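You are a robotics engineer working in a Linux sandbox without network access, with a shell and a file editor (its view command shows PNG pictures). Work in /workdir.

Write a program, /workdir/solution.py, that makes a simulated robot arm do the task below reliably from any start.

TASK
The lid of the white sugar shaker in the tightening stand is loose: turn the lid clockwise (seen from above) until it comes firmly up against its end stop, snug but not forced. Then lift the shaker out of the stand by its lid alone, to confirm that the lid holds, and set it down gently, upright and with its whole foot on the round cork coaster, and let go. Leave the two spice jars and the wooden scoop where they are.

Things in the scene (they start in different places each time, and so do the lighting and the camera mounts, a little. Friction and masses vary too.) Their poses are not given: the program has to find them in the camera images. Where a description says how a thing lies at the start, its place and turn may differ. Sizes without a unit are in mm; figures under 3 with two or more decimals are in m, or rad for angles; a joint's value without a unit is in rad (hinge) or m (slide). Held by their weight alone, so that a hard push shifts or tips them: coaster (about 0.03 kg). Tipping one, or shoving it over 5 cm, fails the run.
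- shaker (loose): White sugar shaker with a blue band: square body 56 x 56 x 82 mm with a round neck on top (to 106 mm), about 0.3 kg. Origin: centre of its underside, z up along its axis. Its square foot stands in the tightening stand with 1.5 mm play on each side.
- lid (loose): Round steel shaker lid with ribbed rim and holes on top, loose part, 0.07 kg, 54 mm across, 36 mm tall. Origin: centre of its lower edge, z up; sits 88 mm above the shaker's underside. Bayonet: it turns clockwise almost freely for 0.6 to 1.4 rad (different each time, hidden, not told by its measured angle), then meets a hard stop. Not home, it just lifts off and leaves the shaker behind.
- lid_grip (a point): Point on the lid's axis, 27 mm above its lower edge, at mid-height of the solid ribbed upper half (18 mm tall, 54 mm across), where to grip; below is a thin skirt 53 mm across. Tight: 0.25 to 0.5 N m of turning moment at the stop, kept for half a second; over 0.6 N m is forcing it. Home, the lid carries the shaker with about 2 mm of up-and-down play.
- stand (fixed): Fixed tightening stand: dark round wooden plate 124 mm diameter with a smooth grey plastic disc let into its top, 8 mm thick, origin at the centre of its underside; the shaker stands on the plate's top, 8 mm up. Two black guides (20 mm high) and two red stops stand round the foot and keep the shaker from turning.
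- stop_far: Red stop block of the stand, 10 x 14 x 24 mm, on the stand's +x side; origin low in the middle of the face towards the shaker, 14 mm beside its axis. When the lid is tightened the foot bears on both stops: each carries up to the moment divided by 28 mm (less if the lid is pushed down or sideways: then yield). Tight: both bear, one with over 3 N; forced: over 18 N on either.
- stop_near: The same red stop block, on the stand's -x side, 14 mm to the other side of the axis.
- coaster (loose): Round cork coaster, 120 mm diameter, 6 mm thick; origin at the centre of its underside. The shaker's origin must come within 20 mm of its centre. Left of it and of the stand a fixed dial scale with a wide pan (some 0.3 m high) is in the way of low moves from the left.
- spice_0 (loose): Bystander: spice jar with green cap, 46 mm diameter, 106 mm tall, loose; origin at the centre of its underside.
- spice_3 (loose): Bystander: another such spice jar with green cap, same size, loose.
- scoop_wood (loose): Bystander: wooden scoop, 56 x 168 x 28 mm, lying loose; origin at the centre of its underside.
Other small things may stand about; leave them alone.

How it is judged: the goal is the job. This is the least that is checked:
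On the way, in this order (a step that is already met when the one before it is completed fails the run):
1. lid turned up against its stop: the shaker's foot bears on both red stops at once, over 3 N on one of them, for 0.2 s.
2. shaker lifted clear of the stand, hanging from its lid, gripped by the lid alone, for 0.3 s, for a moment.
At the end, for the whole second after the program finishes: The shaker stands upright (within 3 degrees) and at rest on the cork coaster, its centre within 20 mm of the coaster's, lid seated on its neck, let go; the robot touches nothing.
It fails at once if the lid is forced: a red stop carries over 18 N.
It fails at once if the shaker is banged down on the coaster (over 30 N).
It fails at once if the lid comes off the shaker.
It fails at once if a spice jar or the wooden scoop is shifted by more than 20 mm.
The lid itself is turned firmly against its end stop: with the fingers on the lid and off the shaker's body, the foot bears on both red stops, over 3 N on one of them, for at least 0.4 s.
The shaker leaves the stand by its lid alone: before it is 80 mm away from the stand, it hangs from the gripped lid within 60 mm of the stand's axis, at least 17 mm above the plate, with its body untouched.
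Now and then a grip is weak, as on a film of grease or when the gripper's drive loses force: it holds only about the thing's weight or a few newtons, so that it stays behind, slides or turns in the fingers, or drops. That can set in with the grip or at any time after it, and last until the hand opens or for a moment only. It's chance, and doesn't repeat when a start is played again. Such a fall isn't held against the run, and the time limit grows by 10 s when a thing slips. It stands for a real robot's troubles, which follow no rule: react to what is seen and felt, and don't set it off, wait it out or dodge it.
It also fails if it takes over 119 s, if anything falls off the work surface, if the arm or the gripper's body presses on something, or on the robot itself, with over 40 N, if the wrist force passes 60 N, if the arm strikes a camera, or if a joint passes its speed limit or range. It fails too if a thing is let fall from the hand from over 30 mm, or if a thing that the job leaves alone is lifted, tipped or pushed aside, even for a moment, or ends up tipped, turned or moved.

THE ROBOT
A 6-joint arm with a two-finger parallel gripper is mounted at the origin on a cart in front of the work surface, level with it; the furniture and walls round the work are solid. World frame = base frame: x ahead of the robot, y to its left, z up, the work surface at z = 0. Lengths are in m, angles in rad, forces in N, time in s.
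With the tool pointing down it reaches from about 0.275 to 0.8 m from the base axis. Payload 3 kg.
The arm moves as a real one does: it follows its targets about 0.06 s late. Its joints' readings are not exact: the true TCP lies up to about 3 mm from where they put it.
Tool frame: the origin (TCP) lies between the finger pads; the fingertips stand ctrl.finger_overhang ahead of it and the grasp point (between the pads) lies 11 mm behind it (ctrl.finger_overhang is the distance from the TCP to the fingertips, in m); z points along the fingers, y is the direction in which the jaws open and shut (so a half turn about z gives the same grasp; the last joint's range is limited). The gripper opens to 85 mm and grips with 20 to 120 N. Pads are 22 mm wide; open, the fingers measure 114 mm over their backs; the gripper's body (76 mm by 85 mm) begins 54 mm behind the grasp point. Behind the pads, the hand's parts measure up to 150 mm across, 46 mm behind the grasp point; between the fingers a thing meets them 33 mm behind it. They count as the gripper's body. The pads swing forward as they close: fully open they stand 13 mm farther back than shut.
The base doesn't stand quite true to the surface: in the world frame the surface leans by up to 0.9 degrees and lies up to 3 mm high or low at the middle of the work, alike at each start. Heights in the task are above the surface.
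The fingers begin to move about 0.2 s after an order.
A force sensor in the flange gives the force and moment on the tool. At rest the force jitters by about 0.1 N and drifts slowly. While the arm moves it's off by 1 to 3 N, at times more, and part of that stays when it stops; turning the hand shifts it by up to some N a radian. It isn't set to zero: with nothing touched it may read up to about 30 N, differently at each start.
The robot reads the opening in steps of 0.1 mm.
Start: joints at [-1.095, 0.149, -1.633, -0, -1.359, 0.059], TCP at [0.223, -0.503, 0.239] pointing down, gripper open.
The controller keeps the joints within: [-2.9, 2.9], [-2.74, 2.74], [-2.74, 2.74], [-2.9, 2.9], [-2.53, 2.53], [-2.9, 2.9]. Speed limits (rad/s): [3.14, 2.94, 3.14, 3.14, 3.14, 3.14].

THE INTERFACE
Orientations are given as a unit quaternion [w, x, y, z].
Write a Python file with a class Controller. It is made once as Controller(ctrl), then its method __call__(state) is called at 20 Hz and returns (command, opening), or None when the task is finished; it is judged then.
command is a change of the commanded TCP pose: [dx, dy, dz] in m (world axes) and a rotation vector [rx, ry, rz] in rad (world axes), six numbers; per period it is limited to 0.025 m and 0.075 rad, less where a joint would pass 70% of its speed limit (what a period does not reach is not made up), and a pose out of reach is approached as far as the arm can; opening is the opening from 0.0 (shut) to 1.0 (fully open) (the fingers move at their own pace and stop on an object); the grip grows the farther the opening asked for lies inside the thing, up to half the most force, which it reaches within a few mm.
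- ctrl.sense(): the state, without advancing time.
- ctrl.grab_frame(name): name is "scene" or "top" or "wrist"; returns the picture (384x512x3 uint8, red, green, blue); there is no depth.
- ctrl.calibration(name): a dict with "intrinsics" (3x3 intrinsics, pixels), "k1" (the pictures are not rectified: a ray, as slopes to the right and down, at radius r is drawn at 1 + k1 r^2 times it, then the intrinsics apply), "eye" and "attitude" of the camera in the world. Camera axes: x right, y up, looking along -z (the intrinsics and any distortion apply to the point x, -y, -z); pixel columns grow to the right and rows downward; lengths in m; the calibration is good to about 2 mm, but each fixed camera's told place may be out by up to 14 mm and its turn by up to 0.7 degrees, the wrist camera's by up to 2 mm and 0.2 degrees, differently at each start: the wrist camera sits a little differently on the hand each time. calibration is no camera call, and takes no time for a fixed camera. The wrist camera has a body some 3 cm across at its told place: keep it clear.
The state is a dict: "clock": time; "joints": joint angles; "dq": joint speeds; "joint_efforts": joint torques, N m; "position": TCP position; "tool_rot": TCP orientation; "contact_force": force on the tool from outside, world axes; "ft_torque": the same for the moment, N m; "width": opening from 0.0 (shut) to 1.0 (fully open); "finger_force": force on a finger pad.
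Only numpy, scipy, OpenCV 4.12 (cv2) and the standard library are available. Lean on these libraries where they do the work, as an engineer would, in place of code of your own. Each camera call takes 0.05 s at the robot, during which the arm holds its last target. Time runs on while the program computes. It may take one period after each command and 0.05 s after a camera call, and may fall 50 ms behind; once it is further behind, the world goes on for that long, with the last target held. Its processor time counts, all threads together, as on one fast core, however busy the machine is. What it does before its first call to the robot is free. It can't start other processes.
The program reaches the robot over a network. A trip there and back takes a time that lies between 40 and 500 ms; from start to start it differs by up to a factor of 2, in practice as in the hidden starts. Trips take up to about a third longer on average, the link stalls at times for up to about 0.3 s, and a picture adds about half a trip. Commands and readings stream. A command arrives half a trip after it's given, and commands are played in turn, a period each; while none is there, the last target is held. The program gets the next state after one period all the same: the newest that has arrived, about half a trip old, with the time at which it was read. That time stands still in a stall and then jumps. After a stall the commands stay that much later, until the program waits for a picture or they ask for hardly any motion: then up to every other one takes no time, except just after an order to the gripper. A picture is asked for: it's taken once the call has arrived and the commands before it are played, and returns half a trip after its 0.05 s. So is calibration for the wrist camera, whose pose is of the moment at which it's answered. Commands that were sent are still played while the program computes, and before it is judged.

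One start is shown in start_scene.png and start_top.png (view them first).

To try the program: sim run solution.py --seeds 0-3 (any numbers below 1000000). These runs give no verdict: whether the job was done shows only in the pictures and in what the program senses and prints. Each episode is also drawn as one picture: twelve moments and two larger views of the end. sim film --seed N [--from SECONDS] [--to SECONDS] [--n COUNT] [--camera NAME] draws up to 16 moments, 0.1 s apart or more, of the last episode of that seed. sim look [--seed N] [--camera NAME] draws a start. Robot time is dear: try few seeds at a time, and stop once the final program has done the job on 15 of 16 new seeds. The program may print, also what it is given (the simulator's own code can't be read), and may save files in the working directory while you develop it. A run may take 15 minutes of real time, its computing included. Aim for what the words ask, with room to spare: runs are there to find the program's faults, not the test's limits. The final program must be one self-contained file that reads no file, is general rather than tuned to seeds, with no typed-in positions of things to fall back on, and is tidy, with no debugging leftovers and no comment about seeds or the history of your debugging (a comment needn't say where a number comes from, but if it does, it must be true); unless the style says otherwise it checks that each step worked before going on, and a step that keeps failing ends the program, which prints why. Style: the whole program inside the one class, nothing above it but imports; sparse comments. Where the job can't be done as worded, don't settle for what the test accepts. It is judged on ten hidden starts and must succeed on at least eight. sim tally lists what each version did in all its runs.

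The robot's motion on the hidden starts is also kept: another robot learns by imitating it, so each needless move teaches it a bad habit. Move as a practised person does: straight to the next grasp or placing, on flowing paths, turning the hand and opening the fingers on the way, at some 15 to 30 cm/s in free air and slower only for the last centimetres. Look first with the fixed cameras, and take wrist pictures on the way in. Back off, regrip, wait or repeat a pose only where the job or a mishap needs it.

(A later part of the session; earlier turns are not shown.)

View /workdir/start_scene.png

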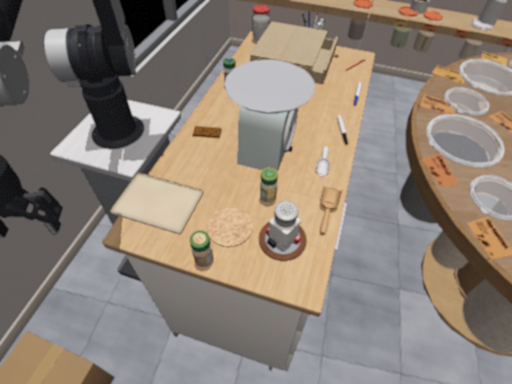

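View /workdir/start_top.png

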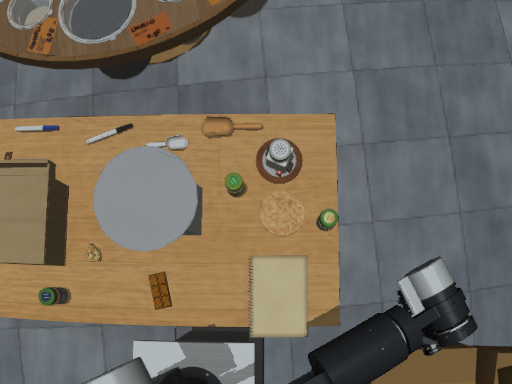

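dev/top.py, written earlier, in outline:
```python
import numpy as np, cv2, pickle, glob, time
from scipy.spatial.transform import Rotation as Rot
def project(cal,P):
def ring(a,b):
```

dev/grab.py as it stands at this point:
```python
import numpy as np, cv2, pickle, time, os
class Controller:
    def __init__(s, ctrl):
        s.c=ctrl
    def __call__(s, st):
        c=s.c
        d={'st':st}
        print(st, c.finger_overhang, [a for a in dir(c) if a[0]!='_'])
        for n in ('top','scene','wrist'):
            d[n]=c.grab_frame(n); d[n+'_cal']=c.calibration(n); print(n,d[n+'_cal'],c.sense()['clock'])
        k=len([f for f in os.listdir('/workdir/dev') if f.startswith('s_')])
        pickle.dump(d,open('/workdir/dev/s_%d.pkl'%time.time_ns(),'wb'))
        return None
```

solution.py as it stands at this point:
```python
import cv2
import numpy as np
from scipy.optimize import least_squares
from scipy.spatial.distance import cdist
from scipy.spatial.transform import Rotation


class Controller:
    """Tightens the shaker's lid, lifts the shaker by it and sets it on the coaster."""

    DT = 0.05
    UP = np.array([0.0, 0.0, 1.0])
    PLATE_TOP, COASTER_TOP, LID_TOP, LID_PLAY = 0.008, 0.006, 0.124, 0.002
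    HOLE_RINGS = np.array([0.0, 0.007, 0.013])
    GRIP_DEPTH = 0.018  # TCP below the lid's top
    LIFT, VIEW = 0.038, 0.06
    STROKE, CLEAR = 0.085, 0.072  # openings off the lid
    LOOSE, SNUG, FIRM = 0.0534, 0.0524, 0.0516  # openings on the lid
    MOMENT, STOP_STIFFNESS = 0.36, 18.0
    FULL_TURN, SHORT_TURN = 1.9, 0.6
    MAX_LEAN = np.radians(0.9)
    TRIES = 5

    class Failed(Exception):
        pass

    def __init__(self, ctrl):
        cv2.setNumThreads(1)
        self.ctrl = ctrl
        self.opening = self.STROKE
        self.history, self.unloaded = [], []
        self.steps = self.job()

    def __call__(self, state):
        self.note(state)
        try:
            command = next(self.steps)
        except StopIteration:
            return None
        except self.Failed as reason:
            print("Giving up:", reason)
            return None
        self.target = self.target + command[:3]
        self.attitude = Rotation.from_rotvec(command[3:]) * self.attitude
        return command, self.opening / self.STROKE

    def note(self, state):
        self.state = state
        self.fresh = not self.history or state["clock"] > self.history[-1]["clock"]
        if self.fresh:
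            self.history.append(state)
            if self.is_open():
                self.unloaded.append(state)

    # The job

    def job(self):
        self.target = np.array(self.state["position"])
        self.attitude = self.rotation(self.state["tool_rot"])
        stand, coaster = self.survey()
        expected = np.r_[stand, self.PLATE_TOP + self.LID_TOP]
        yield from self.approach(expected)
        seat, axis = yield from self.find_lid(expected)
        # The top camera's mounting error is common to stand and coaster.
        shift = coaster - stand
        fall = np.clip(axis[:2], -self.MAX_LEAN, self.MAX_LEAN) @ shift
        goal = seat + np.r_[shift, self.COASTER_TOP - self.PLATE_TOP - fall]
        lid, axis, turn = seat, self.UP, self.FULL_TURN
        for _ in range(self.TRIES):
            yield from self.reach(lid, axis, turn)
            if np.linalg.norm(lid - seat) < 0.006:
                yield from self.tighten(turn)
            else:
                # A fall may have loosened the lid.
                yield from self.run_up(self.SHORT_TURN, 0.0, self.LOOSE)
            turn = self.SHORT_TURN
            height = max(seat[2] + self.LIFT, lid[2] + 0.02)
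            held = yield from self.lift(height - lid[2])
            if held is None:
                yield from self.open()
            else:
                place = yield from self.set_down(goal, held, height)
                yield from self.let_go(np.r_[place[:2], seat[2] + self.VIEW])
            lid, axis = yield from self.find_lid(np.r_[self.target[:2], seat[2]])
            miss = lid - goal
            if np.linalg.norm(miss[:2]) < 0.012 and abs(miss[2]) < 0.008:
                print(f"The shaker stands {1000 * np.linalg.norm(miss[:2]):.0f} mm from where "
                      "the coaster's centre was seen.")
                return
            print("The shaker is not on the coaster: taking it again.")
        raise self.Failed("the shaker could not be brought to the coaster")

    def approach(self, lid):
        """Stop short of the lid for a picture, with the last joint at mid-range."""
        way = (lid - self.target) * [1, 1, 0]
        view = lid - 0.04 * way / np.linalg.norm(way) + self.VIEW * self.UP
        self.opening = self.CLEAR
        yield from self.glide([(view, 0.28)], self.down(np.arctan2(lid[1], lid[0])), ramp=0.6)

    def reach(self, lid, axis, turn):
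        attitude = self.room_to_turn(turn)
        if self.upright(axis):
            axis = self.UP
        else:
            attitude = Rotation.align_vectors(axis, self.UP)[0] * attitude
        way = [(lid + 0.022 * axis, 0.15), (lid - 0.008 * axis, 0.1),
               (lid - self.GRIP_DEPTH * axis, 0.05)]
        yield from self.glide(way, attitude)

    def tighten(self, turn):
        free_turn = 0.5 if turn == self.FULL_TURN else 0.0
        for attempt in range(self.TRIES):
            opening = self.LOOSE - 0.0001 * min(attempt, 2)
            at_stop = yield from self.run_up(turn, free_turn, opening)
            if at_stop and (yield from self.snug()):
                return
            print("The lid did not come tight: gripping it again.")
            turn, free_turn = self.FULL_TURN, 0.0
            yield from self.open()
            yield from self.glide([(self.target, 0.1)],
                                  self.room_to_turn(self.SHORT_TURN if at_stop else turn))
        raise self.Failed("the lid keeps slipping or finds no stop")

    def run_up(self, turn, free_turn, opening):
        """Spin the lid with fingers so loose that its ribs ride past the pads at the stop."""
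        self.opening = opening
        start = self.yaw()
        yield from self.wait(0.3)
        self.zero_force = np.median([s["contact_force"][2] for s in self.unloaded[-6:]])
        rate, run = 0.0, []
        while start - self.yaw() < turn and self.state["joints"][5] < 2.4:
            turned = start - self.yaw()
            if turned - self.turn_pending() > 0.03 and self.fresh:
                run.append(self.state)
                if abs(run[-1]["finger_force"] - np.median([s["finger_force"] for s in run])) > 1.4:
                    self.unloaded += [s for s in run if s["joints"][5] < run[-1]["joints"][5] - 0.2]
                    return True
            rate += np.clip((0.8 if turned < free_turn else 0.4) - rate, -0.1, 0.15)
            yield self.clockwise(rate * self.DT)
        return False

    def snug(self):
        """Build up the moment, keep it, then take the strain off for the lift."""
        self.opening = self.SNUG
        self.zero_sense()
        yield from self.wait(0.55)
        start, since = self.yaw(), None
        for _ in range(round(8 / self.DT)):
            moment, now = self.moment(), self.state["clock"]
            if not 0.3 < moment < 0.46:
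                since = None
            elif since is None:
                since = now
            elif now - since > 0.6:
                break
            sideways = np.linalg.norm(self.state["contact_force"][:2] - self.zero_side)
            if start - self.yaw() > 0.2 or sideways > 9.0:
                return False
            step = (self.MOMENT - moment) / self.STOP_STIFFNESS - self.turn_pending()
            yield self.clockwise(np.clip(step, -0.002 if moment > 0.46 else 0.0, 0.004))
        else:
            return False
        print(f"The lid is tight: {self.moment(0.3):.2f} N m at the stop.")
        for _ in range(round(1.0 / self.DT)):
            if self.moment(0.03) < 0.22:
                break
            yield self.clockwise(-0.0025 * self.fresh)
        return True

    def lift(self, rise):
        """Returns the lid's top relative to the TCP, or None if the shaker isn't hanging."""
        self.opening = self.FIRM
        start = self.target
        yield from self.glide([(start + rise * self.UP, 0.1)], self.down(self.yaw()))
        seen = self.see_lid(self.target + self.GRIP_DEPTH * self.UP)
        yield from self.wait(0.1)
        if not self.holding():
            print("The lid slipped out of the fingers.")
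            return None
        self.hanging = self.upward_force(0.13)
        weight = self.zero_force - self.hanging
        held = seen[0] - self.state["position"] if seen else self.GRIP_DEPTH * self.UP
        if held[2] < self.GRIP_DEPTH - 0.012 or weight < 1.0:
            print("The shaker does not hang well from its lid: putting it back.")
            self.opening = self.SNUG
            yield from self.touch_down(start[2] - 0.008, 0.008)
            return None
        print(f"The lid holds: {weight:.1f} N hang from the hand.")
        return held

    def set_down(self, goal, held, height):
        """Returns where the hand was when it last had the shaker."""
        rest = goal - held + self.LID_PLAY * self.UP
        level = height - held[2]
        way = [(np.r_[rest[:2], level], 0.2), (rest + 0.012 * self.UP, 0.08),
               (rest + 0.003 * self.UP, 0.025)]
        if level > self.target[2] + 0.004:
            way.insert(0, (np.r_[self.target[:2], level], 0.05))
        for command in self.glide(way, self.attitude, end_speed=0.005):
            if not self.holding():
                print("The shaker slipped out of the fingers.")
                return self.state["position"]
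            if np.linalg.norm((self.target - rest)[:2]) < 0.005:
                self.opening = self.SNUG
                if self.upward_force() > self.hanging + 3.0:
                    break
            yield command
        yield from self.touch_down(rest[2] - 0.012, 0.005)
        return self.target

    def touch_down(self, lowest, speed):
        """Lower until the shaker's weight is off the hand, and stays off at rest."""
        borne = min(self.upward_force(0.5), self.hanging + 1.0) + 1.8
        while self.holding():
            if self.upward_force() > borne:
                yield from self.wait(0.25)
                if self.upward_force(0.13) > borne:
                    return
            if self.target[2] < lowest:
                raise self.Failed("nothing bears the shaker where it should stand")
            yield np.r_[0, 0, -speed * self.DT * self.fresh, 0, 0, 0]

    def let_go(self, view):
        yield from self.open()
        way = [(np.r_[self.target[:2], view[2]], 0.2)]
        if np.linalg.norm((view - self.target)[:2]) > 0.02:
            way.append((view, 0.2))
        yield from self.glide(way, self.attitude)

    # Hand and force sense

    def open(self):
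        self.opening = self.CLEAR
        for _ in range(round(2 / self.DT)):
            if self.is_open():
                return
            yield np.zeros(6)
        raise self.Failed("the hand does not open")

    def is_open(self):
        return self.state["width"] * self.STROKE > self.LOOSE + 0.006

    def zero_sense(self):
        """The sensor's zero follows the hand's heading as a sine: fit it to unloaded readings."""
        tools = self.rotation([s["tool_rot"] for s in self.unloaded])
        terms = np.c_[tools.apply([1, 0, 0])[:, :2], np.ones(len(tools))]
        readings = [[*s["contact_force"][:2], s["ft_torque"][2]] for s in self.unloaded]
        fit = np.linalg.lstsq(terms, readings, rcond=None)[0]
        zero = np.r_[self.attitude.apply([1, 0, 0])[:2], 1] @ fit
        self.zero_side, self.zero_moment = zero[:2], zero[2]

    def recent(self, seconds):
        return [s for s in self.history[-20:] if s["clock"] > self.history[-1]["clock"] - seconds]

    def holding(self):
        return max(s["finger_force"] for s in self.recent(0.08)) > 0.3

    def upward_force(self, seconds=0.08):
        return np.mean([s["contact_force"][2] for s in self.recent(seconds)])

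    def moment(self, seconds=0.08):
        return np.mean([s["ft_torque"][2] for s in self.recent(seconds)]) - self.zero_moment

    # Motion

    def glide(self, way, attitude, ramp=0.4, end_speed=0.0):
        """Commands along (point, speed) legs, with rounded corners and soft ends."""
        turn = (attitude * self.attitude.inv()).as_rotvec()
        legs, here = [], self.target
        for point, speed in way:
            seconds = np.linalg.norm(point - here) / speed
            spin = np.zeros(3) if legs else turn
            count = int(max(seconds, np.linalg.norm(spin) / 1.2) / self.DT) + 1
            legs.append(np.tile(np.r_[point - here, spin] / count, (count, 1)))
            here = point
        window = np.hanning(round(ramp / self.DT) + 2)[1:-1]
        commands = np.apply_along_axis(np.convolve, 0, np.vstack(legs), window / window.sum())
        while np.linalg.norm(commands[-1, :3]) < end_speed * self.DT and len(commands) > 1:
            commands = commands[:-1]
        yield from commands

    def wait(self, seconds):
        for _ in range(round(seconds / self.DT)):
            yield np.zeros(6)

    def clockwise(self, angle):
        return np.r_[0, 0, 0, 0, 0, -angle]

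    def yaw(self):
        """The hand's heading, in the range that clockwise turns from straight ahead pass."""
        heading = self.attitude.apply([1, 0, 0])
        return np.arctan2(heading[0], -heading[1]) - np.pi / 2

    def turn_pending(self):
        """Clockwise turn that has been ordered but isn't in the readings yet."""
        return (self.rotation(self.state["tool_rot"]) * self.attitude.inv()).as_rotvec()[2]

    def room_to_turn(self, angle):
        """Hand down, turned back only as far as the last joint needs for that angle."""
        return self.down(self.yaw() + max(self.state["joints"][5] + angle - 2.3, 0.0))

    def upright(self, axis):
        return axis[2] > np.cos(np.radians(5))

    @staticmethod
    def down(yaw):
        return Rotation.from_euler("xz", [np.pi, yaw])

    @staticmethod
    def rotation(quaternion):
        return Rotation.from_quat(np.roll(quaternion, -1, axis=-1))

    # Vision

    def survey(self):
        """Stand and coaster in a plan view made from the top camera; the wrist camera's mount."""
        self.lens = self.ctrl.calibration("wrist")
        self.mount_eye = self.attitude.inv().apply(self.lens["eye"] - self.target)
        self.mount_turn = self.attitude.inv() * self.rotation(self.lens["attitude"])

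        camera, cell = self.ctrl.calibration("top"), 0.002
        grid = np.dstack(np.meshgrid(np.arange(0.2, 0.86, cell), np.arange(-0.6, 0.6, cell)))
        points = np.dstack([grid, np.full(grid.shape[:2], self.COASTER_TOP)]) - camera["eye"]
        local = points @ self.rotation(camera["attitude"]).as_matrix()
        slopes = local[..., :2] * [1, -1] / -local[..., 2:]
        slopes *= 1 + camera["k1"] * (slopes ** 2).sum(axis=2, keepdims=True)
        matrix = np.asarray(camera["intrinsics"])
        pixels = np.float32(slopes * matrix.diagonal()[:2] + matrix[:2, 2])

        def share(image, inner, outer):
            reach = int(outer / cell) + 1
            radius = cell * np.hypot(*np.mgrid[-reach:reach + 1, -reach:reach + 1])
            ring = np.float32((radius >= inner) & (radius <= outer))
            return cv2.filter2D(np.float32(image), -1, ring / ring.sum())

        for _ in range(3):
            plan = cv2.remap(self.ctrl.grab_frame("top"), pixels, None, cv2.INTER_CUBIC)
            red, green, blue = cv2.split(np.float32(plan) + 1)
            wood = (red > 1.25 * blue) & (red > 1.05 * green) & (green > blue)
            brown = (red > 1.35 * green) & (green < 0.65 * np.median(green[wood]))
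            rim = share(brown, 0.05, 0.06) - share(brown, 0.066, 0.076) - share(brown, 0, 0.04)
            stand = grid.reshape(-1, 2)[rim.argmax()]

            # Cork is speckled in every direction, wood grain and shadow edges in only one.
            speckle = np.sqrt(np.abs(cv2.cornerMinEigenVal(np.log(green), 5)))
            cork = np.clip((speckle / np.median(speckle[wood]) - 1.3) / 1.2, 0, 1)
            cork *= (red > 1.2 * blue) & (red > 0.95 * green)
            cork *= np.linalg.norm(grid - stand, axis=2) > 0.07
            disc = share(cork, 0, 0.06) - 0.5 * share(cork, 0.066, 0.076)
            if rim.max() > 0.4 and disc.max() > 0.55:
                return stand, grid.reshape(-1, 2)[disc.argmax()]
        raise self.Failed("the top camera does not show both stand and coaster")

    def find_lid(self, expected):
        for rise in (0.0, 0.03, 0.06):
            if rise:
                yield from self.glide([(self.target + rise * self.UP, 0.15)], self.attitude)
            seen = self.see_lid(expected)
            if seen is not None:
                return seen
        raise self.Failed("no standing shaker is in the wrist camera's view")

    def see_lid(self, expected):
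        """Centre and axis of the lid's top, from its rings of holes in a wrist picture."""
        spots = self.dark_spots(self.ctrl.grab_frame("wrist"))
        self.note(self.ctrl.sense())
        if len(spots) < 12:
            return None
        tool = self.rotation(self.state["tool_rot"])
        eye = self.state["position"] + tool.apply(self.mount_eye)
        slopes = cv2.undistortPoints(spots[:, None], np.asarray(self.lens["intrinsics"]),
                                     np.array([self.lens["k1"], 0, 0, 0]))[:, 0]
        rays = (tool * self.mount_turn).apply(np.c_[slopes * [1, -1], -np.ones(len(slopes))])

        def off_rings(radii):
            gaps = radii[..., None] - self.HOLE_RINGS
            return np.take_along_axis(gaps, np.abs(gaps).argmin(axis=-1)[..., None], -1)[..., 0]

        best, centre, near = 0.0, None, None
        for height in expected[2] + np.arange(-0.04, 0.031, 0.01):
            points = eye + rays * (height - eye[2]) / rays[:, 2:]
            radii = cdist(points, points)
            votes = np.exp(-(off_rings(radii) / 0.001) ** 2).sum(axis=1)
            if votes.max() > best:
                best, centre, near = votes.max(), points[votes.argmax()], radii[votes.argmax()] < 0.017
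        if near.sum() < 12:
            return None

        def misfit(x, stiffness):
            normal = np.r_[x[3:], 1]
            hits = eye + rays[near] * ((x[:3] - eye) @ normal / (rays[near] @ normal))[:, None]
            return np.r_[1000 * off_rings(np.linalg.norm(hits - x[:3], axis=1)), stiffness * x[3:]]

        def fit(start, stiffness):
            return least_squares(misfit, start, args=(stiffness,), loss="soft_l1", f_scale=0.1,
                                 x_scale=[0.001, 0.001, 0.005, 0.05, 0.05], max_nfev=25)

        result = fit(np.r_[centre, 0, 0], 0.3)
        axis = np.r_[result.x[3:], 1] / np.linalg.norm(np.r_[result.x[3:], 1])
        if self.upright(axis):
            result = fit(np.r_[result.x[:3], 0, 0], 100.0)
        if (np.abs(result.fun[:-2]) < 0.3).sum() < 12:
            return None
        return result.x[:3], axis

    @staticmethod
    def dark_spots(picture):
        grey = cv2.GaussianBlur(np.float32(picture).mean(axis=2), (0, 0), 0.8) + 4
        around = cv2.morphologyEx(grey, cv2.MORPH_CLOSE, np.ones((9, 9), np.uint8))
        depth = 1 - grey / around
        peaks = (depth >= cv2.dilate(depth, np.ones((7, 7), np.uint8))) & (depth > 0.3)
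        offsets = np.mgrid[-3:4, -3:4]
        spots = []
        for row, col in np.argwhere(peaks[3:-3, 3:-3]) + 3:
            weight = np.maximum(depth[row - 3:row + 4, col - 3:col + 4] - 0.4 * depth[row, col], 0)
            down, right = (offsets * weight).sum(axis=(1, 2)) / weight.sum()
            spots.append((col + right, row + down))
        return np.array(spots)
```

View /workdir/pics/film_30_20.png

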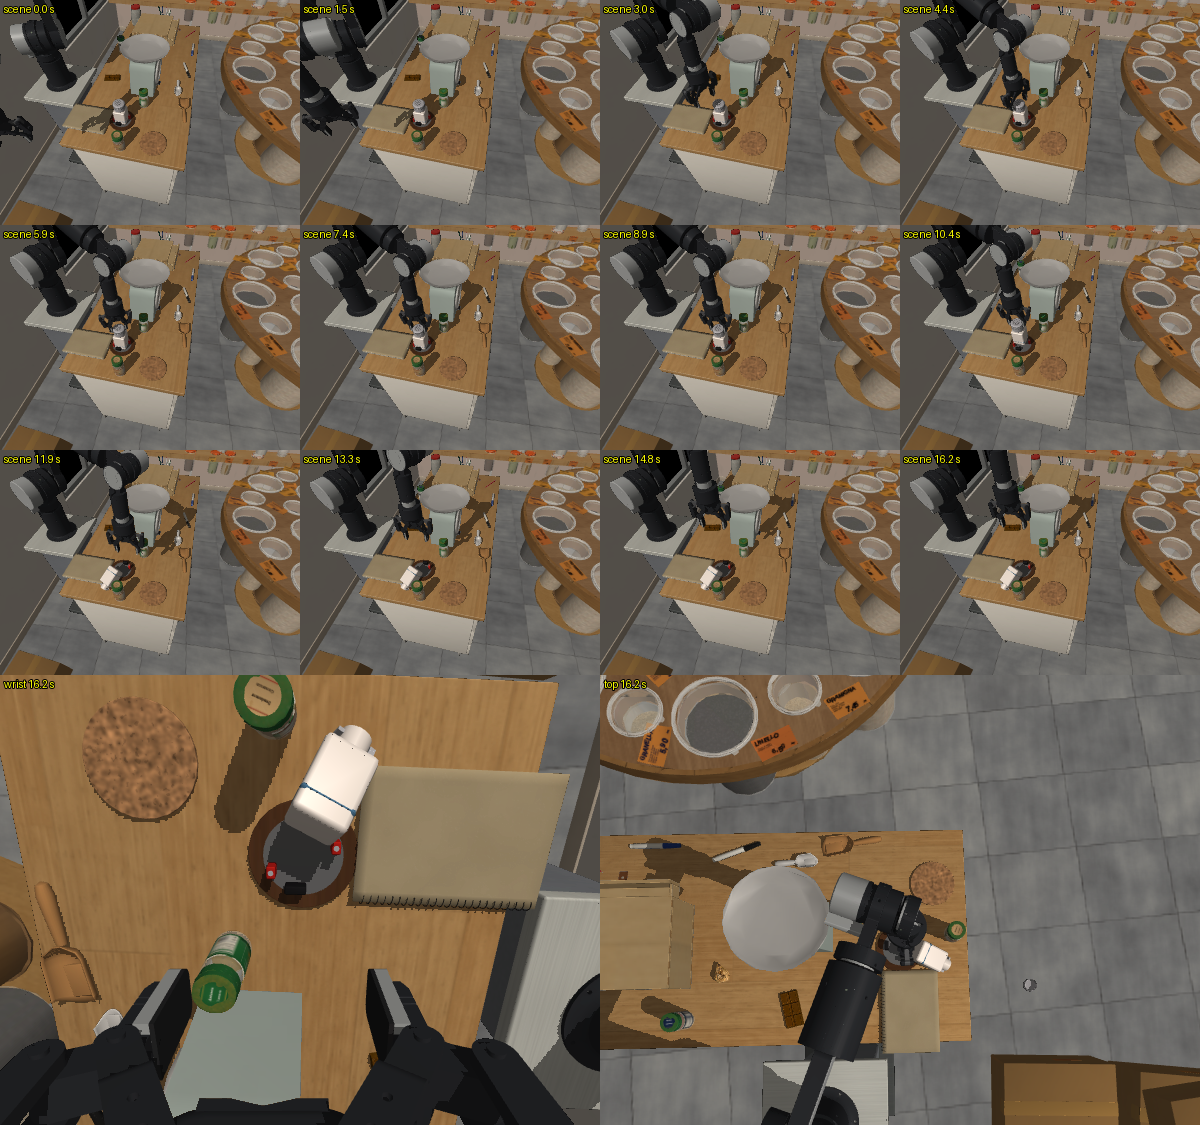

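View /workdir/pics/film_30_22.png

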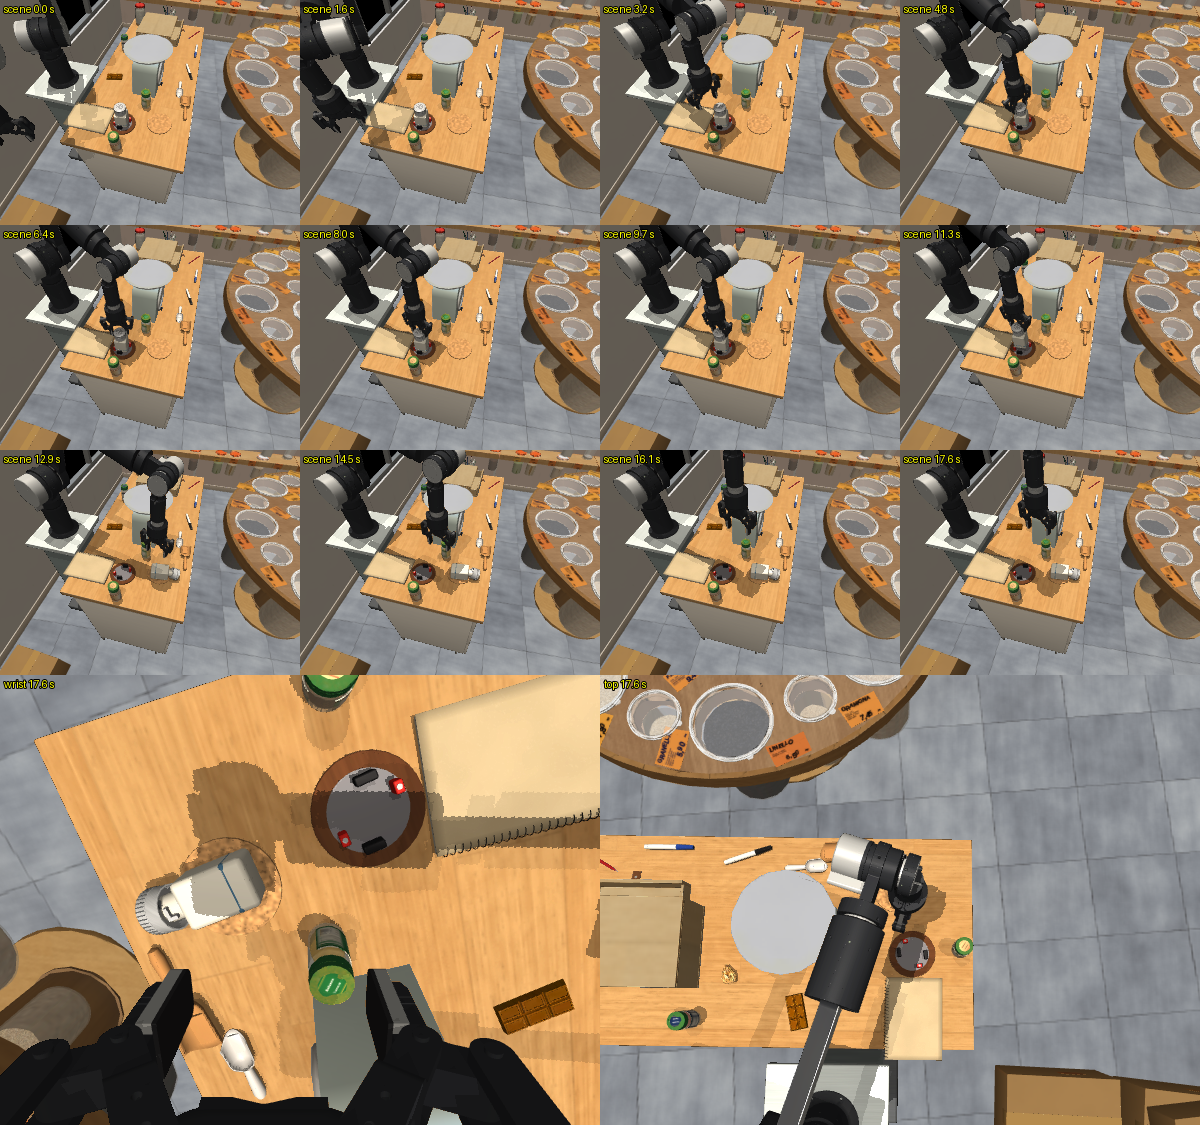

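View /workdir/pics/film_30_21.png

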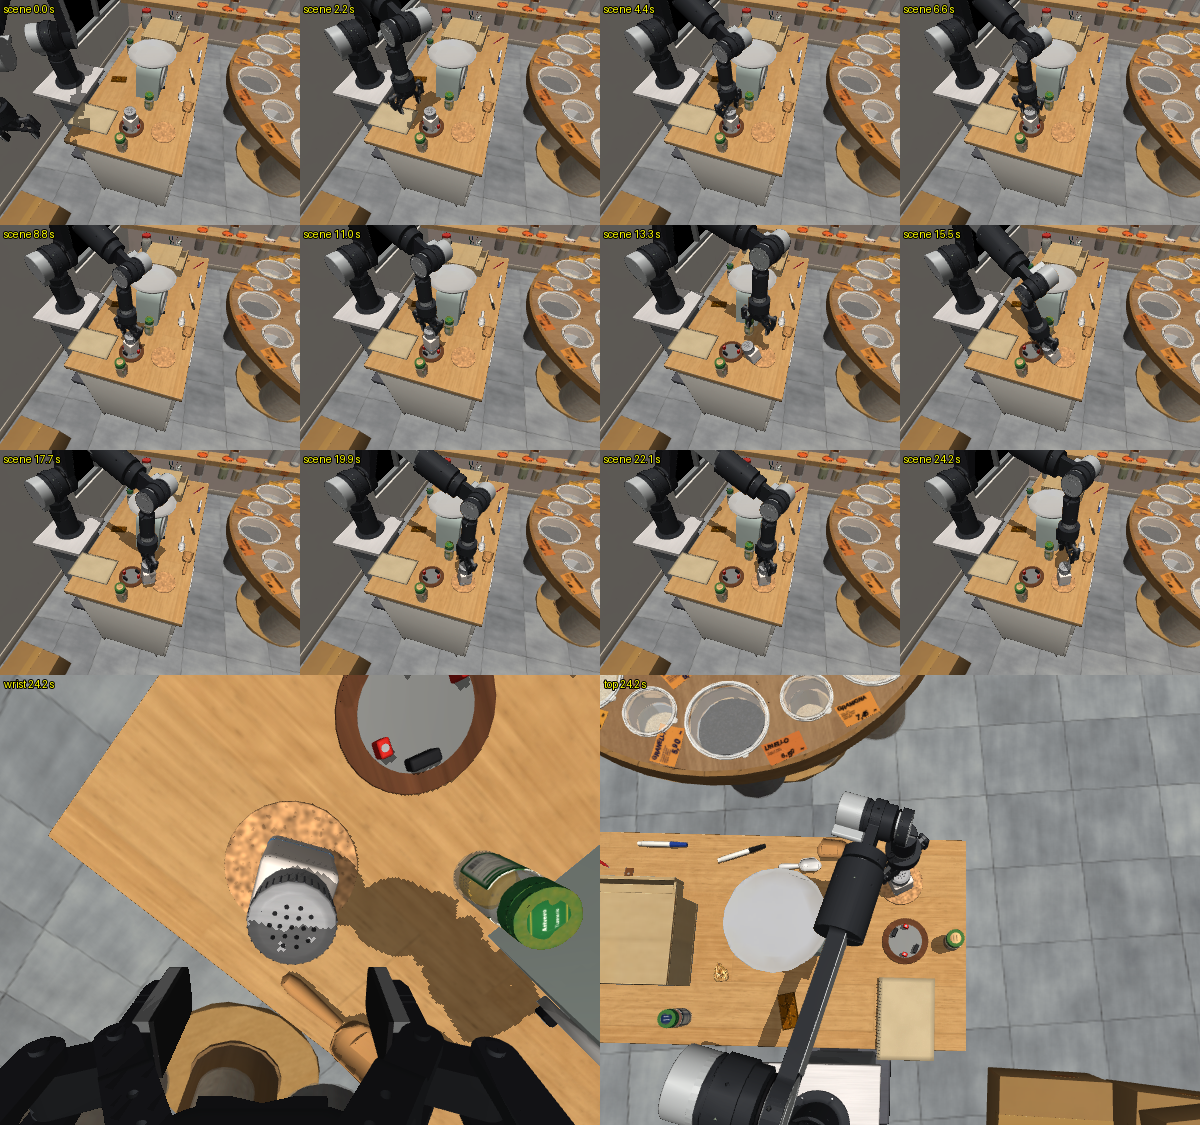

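```bash
cd /workdir; sed -i 's/LIFT, VIEW = 0.038, 0.06/LIFT, VIEW = 0.035, 0.06/; s/self.run_up(self.SHORT_TURN, 0.0, self.LOOSE)/self.run_up(self.SHORT_TURN \/ 2, 0.0, self.LOOSE)/' solution.py
mkdir -p dev/tops; for s in $(seq 200 262); do p=$(sim look --seed $s --camera top | sed 's/picture: //'); mv $p dev/tops/$s.png; done
cat > dev/off2.py <<'E'
import sys,glob,cv2,numpy as np
sys.path[:0]=['/workdir','/workdir/dev']
from top import D,project
src=open('solution.py').read().replace("            if rim.max() > 0.4","            self.dbg=(rim.max(),disc.max(),disc[np.linalg.norm(grid-grid.reshape(-1,2)[disc.argmax()],axis=2)>.08].max())\n            if rim.max() > 0.4")
ns={};exec(src,ns)
class F:
    def calibration(s,n): return D[0][n+'_cal']
    def grab_frame(s,n): return s.im
f=F(); c=ns['Controller'](f); c.target=D[0]['st']['position']; c.attitude=c.rotation(D[0]['st']['tool_rot'])
R=[];V=[]
for p in sorted(glob.glob('dev/tops/*')):
    im=cv2.imread(p); f.im=im[...,::-1].copy(); s,k=c.survey(); R.append(c.dbg)
    u=project(D[0]['top_cal'],np.r_[k,.006]); v=cv2.warpAffine(im,np.array([[2.5,0,95-2.5*u[0]],[0,2.5,95-2.5*u[1]]]),(190,190),flags=cv2.INTER_CUBIC); cv2.circle(v,(95,95),66,(255,0,0),1); V.append(v)
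R=np.array(R);print(R.min(0),R.max(0))
cv2.imwrite('dev/a.png',np.vstack([np.hstack(V[i:i+9]) for i in range(0,63,9)]))
E
python3 dev/off2.py; sed -n 1,300p solution.py
```

View /workdir/dev/a.png

```text
[0.6902238  0.79798293 0.5182    ] [0.9837482 0.9604389 0.6227429]
import cv2
import numpy as np
from scipy.optimize import least_squares
from scipy.spatial.distance import cdist
from scipy.spatial.transform import Rotation


class Controller:
    """Tightens the shaker's lid, lifts the shaker by it and sets it on the coaster."""

    DT = 0.05
    UP = np.array([0.0, 0.0, 1.0])
    PLATE_TOP, COASTER_TOP, LID_TOP, LID_PLAY = 0.008, 0.006, 0.124, 0.002
    HOLE_RINGS = np.array([0.0, 0.007, 0.013])
    GRIP_DEPTH = 0.018  # TCP below the lid's top
    LIFT, VIEW = 0.035, 0.06
    STROKE, CLEAR = 0.085, 0.072  # openings off the lid
    LOOSE, SNUG, FIRM = 0.0534, 0.0524, 0.0516  # openings on the lid
    MOMENT, STOP_STIFFNESS = 0.36, 18.0
    FULL_TURN, SHORT_TURN = 1.9, 0.6
    MAX_LEAN = np.radians(0.9)
    TRIES = 5

    class Failed(Exception):
        pass

    def __init__(self, ctrl):
        cv2.setNumThreads(1)
        self.ctrl = ctrl
        self.opening = self.STROKE
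        self.history, self.unloaded = [], []
        self.steps = self.job()

    def __call__(self, state):
        self.note(state)
        try:
            command = next(self.steps)
        except StopIteration:
            return None
        except self.Failed as reason:
            print("Giving up:", reason)
            return None
        self.target = self.target + command[:3]
        self.attitude = Rotation.from_rotvec(command[3:]) * self.attitude
        return command, self.opening / self.STROKE

    def note(self, state):
        self.state = state
        self.fresh = not self.history or state["clock"] > self.history[-1]["clock"]
        if self.fresh:
            self.history.append(state)
            if self.is_open():
                self.unloaded.append(state)

    # The job

    def job(self):
        self.target = np.array(self.state["position"])
        self.attitude = self.rotation(self.state["tool_rot"])
        stand, coaster = self.survey()
        expected = np.r_[stand, self.PLATE_TOP + self.LID_TOP]
        yield from self.approach(expected)
        seat, axis = yield from self.find_lid(expected)
        # The top camera's mounting error is common to stand and coaster.
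        shift = coaster - stand
        fall = np.clip(axis[:2], -self.MAX_LEAN, self.MAX_LEAN) @ shift
        goal = seat + np.r_[shift, self.COASTER_TOP - self.PLATE_TOP - fall]
        lid, axis, turn = seat, self.UP, self.FULL_TURN
        for _ in range(self.TRIES):
            yield from self.reach(lid, axis, turn)
            if np.linalg.norm(lid - seat) < 0.006:
                yield from self.tighten(turn)
            else:
                # A fall may have loosened the lid.
                yield from self.run_up(self.SHORT_TURN / 2, 0.0, self.LOOSE)
            turn = self.SHORT_TURN
            height = max(seat[2] + self.LIFT, lid[2] + 0.02)
            held = yield from self.lift(height - lid[2])
            if held is None:
                yield from self.open()
            else:
                place = yield from self.set_down(goal, held, height)
                yield from self.let_go(np.r_[place[:2], seat[2] + self.VIEW])
            lid, axis = yield from self.find_lid(np.r_[self.target[:2], seat[2]])
            miss = lid - goal
            if np.linalg.norm(miss[:2]) < 0.012 and abs(miss[2]) < 0.008:
                print(f"The shaker stands {1000 * np.linalg.norm(miss[:2]):.0f} mm from where "
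                      "the coaster's centre was seen.")
                return
            print("The shaker is not on the coaster: taking it again.")
        raise self.Failed("the shaker could not be brought to the coaster")

    def approach(self, lid):
        """Stop short of the lid for a picture, with the last joint at mid-range."""
        way = (lid - self.target) * [1, 1, 0]
        view = lid - 0.04 * way / np.linalg.norm(way) + self.VIEW * self.UP
        self.opening = self.CLEAR
        yield from self.glide([(view, 0.28)], self.down(np.arctan2(lid[1], lid[0])), ramp=0.6)

    def reach(self, lid, axis, turn):
        attitude = self.room_to_turn(turn)
        if self.upright(axis):
            axis = self.UP
        else:
            attitude = Rotation.align_vectors(axis, self.UP)[0] * attitude
        way = [(lid + 0.022 * axis, 0.15), (lid - 0.008 * axis, 0.1),
               (lid - self.GRIP_DEPTH * axis, 0.05)]
        yield from self.glide(way, attitude)

    def tighten(self, turn):
        free_turn = 0.5 if turn == self.FULL_TURN else 0.0
        for attempt in range(self.TRIES):
            opening = self.LOOSE - 0.0001 * min(attempt, 2)
            at_stop = yield from self.run_up(turn, free_turn, opening)
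            if at_stop and (yield from self.snug()):
                return
            print("The lid did not come tight: gripping it again.")
            turn, free_turn = self.FULL_TURN, 0.0
            yield from self.open()
            yield from self.glide([(self.target, 0.1)],
                                  self.room_to_turn(self.SHORT_TURN if at_stop else turn))
        raise self.Failed("the lid keeps slipping or finds no stop")

    def run_up(self, turn, free_turn, opening):
        """Spin the lid with fingers so loose that its ribs ride past the pads at the stop."""
        self.opening = opening
        start = self.yaw()
        yield from self.wait(0.3)
        self.zero_force = np.median([s["contact_force"][2] for s in self.unloaded[-6:]])
        rate, run = 0.0, []
        while start - self.yaw() < turn and self.state["joints"][5] < 2.4:
            turned = start - self.yaw()
            if turned - self.turn_pending() > 0.03 and self.fresh:
                run.append(self.state)
                if abs(run[-1]["finger_force"] - np.median([s["finger_force"] for s in run])) > 1.4:
                    self.unloaded += [s for s in run if s["joints"][5] < run[-1]["joints"][5] - 0.2]
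                    return True
            rate += np.clip((0.8 if turned < free_turn else 0.4) - rate, -0.1, 0.15)
            yield self.clockwise(rate * self.DT)
        return False

    def snug(self):
        """Build up the moment, keep it, then take the strain off for the lift."""
        self.opening = self.SNUG
        self.zero_sense()
        yield from self.wait(0.55)
        start, since = self.yaw(), None
        for _ in range(round(8 / self.DT)):
            moment, now = self.moment(), self.state["clock"]
            if not 0.3 < moment < 0.46:
                since = None
            elif since is None:
                since = now
            elif now - since > 0.6:
                break
            sideways = np.linalg.norm(self.state["contact_force"][:2] - self.zero_side)
            if start - self.yaw() > 0.2 or sideways > 9.0:
                return False
            step = (self.MOMENT - moment) / self.STOP_STIFFNESS - self.turn_pending()
            yield self.clockwise(np.clip(step, -0.002 if moment > 0.46 else 0.0, 0.004))
        else:
            return False
        print(f"The lid is tight: {self.moment(0.3):.2f} N m at the stop.")
        for _ in range(round(1.0 / self.DT)):
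            if self.moment(0.03) < 0.22:
                break
            yield self.clockwise(-0.0025 * self.fresh)
        return True

    def lift(self, rise):
        """Returns the lid's top relative to the TCP, or None if the shaker isn't hanging."""
        self.opening = self.FIRM
        start = self.target
        yield from self.glide([(start + rise * self.UP, 0.1)], self.down(self.yaw()))
        seen = self.see_lid(self.target + self.GRIP_DEPTH * self.UP)
        yield from self.wait(0.1)
        if not self.holding():
            print("The lid slipped out of the fingers.")
            return None
        self.hanging = self.upward_force(0.13)
        weight = self.zero_force - self.hanging
        held = seen[0] - self.state["position"] if seen else self.GRIP_DEPTH * self.UP
        if held[2] < self.GRIP_DEPTH - 0.012 or weight < 1.0:
            print("The shaker does not hang well from its lid: putting it back.")
            self.opening = self.SNUG
            yield from self.touch_down(start[2] - 0.008, 0.008)
            return None
        print(f"The lid holds: {weight:.1f} N hang from the hand.")
        return held

    def set_down(self, goal, held, height):
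        """Returns where the hand was when it last had the shaker."""
        rest = goal - held + self.LID_PLAY * self.UP
        level = height - held[2]
        way = [(np.r_[rest[:2], level], 0.2), (rest + 0.012 * self.UP, 0.08),
               (rest + 0.003 * self.UP, 0.025)]
        if level > self.target[2] + 0.004:
            way.insert(0, (np.r_[self.target[:2], level], 0.05))
        for command in self.glide(way, self.attitude, end_speed=0.005):
            if not self.holding():
                print("The shaker slipped out of the fingers.")
                return self.state["position"]
            if np.linalg.norm((self.target - rest)[:2]) < 0.005:
                self.opening = self.SNUG
                if self.upward_force() > self.hanging + 3.0:
                    break
            yield command
        yield from self.touch_down(rest[2] - 0.012, 0.005)
        return self.target

    def touch_down(self, lowest, speed):
        """Lower until the shaker's weight is off the hand, and stays off at rest."""
        borne = min(self.upward_force(0.5), self.hanging + 1.0) + 1.8
        while self.holding():
            if self.upward_force() > borne:
                yield from self.wait(0.25)
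                if self.upward_force(0.13) > borne:
                    return
            if self.target[2] < lowest:
                raise self.Failed("nothing bears the shaker where it should stand")
            yield np.r_[0, 0, -speed * self.DT * self.fresh, 0, 0, 0]

    def let_go(self, view):
        yield from self.open()
        way = [(np.r_[self.target[:2], view[2]], 0.2)]
        if np.linalg.norm((view - self.target)[:2]) > 0.02:
            way.append((view, 0.2))
        yield from self.glide(way, self.attitude)

    # Hand and force sense

    def open(self):
        self.opening = self.CLEAR
        for _ in range(round(2 / self.DT)):
            if self.is_open():
                return
            yield np.zeros(6)
        raise self.Failed("the hand does not open")

    def is_open(self):
        return self.state["width"] * self.STROKE > self.LOOSE + 0.006

    def zero_sense(self):
        """The sensor's zero follows the hand's heading as a sine: fit it to unloaded readings."""
        tools = self.rotation([s["tool_rot"] for s in self.unloaded])
        terms = np.c_[tools.apply([1, 0, 0])[:, :2], np.ones(len(tools))]
        readings = [[*s["contact_force"][:2], s["ft_torque"][2]] for s in self.unloaded]
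        fit = np.linalg.lstsq(terms, readings, rcond=None)[0]
        zero = np.r_[self.attitude.apply([1, 0, 0])[:2], 1] @ fit
        self.zero_side, self.zero_moment = zero[:2], zero[2]

    def recent(self, seconds):
        return [s for s in self.history[-20:] if s["clock"] > self.history[-1]["clock"] - seconds]

    def holding(self):
        return max(s["finger_force"] for s in self.recent(0.08)) > 0.3

    def upward_force(self, seconds=0.08):
        return np.mean([s["contact_force"][2] for s in self.recent(seconds)])

    def moment(self, seconds=0.08):
        return np.mean([s["ft_torque"][2] for s in self.recent(seconds)]) - self.zero_moment

    # Motion

    def glide(self, way, attitude, ramp=0.4, end_speed=0.0):
        """Commands along (point, speed) legs, with rounded corners and soft ends."""
        turn = (attitude * self.attitude.inv()).as_rotvec()
        legs, here = [], self.target
        for point, speed in way:
            seconds = np.linalg.norm(point - here) / speed
            spin = np.zeros(3) if legs else turn
            count = int(max(seconds, np.linalg.norm(spin) / 1.2) / self.DT) + 1
            legs.append(np.tile(np.r_[point - here, spin] / count, (count, 1)))
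            here = point
        window = np.hanning(round(ramp / self.DT) + 2)[1:-1]
        commands = np.apply_along_axis(np.convolve, 0, np.vstack(legs), window / window.sum())
        while np.linalg.norm(commands[-1, :3]) < end_speed * self.DT and len(commands) > 1:
            commands = commands[:-1]
        yield from commands

    def wait(self, seconds):
        for _ in range(round(seconds / self.DT)):
            yield np.zeros(6)

    def clockwise(self, angle):
        return np.r_[0, 0, 0, 0, 0, -angle]

    def yaw(self):
        """The hand's heading, in the range that clockwise turns from straight ahead pass."""
        heading = self.attitude.apply([1, 0, 0])
        return np.arctan2(heading[0], -heading[1]) - np.pi / 2

    def turn_pending(self):
        """Clockwise turn that has been ordered but isn't in the readings yet."""
        return (self.rotation(self.state["tool_rot"]) * self.attitude.inv()).as_rotvec()[2]

    def room_to_turn(self, angle):
        """Hand down, turned back only as far as the last joint needs for that angle."""
        return self.down(self.yaw() + max(self.state["joints"][5] + angle - 2.3, 0.0))
```

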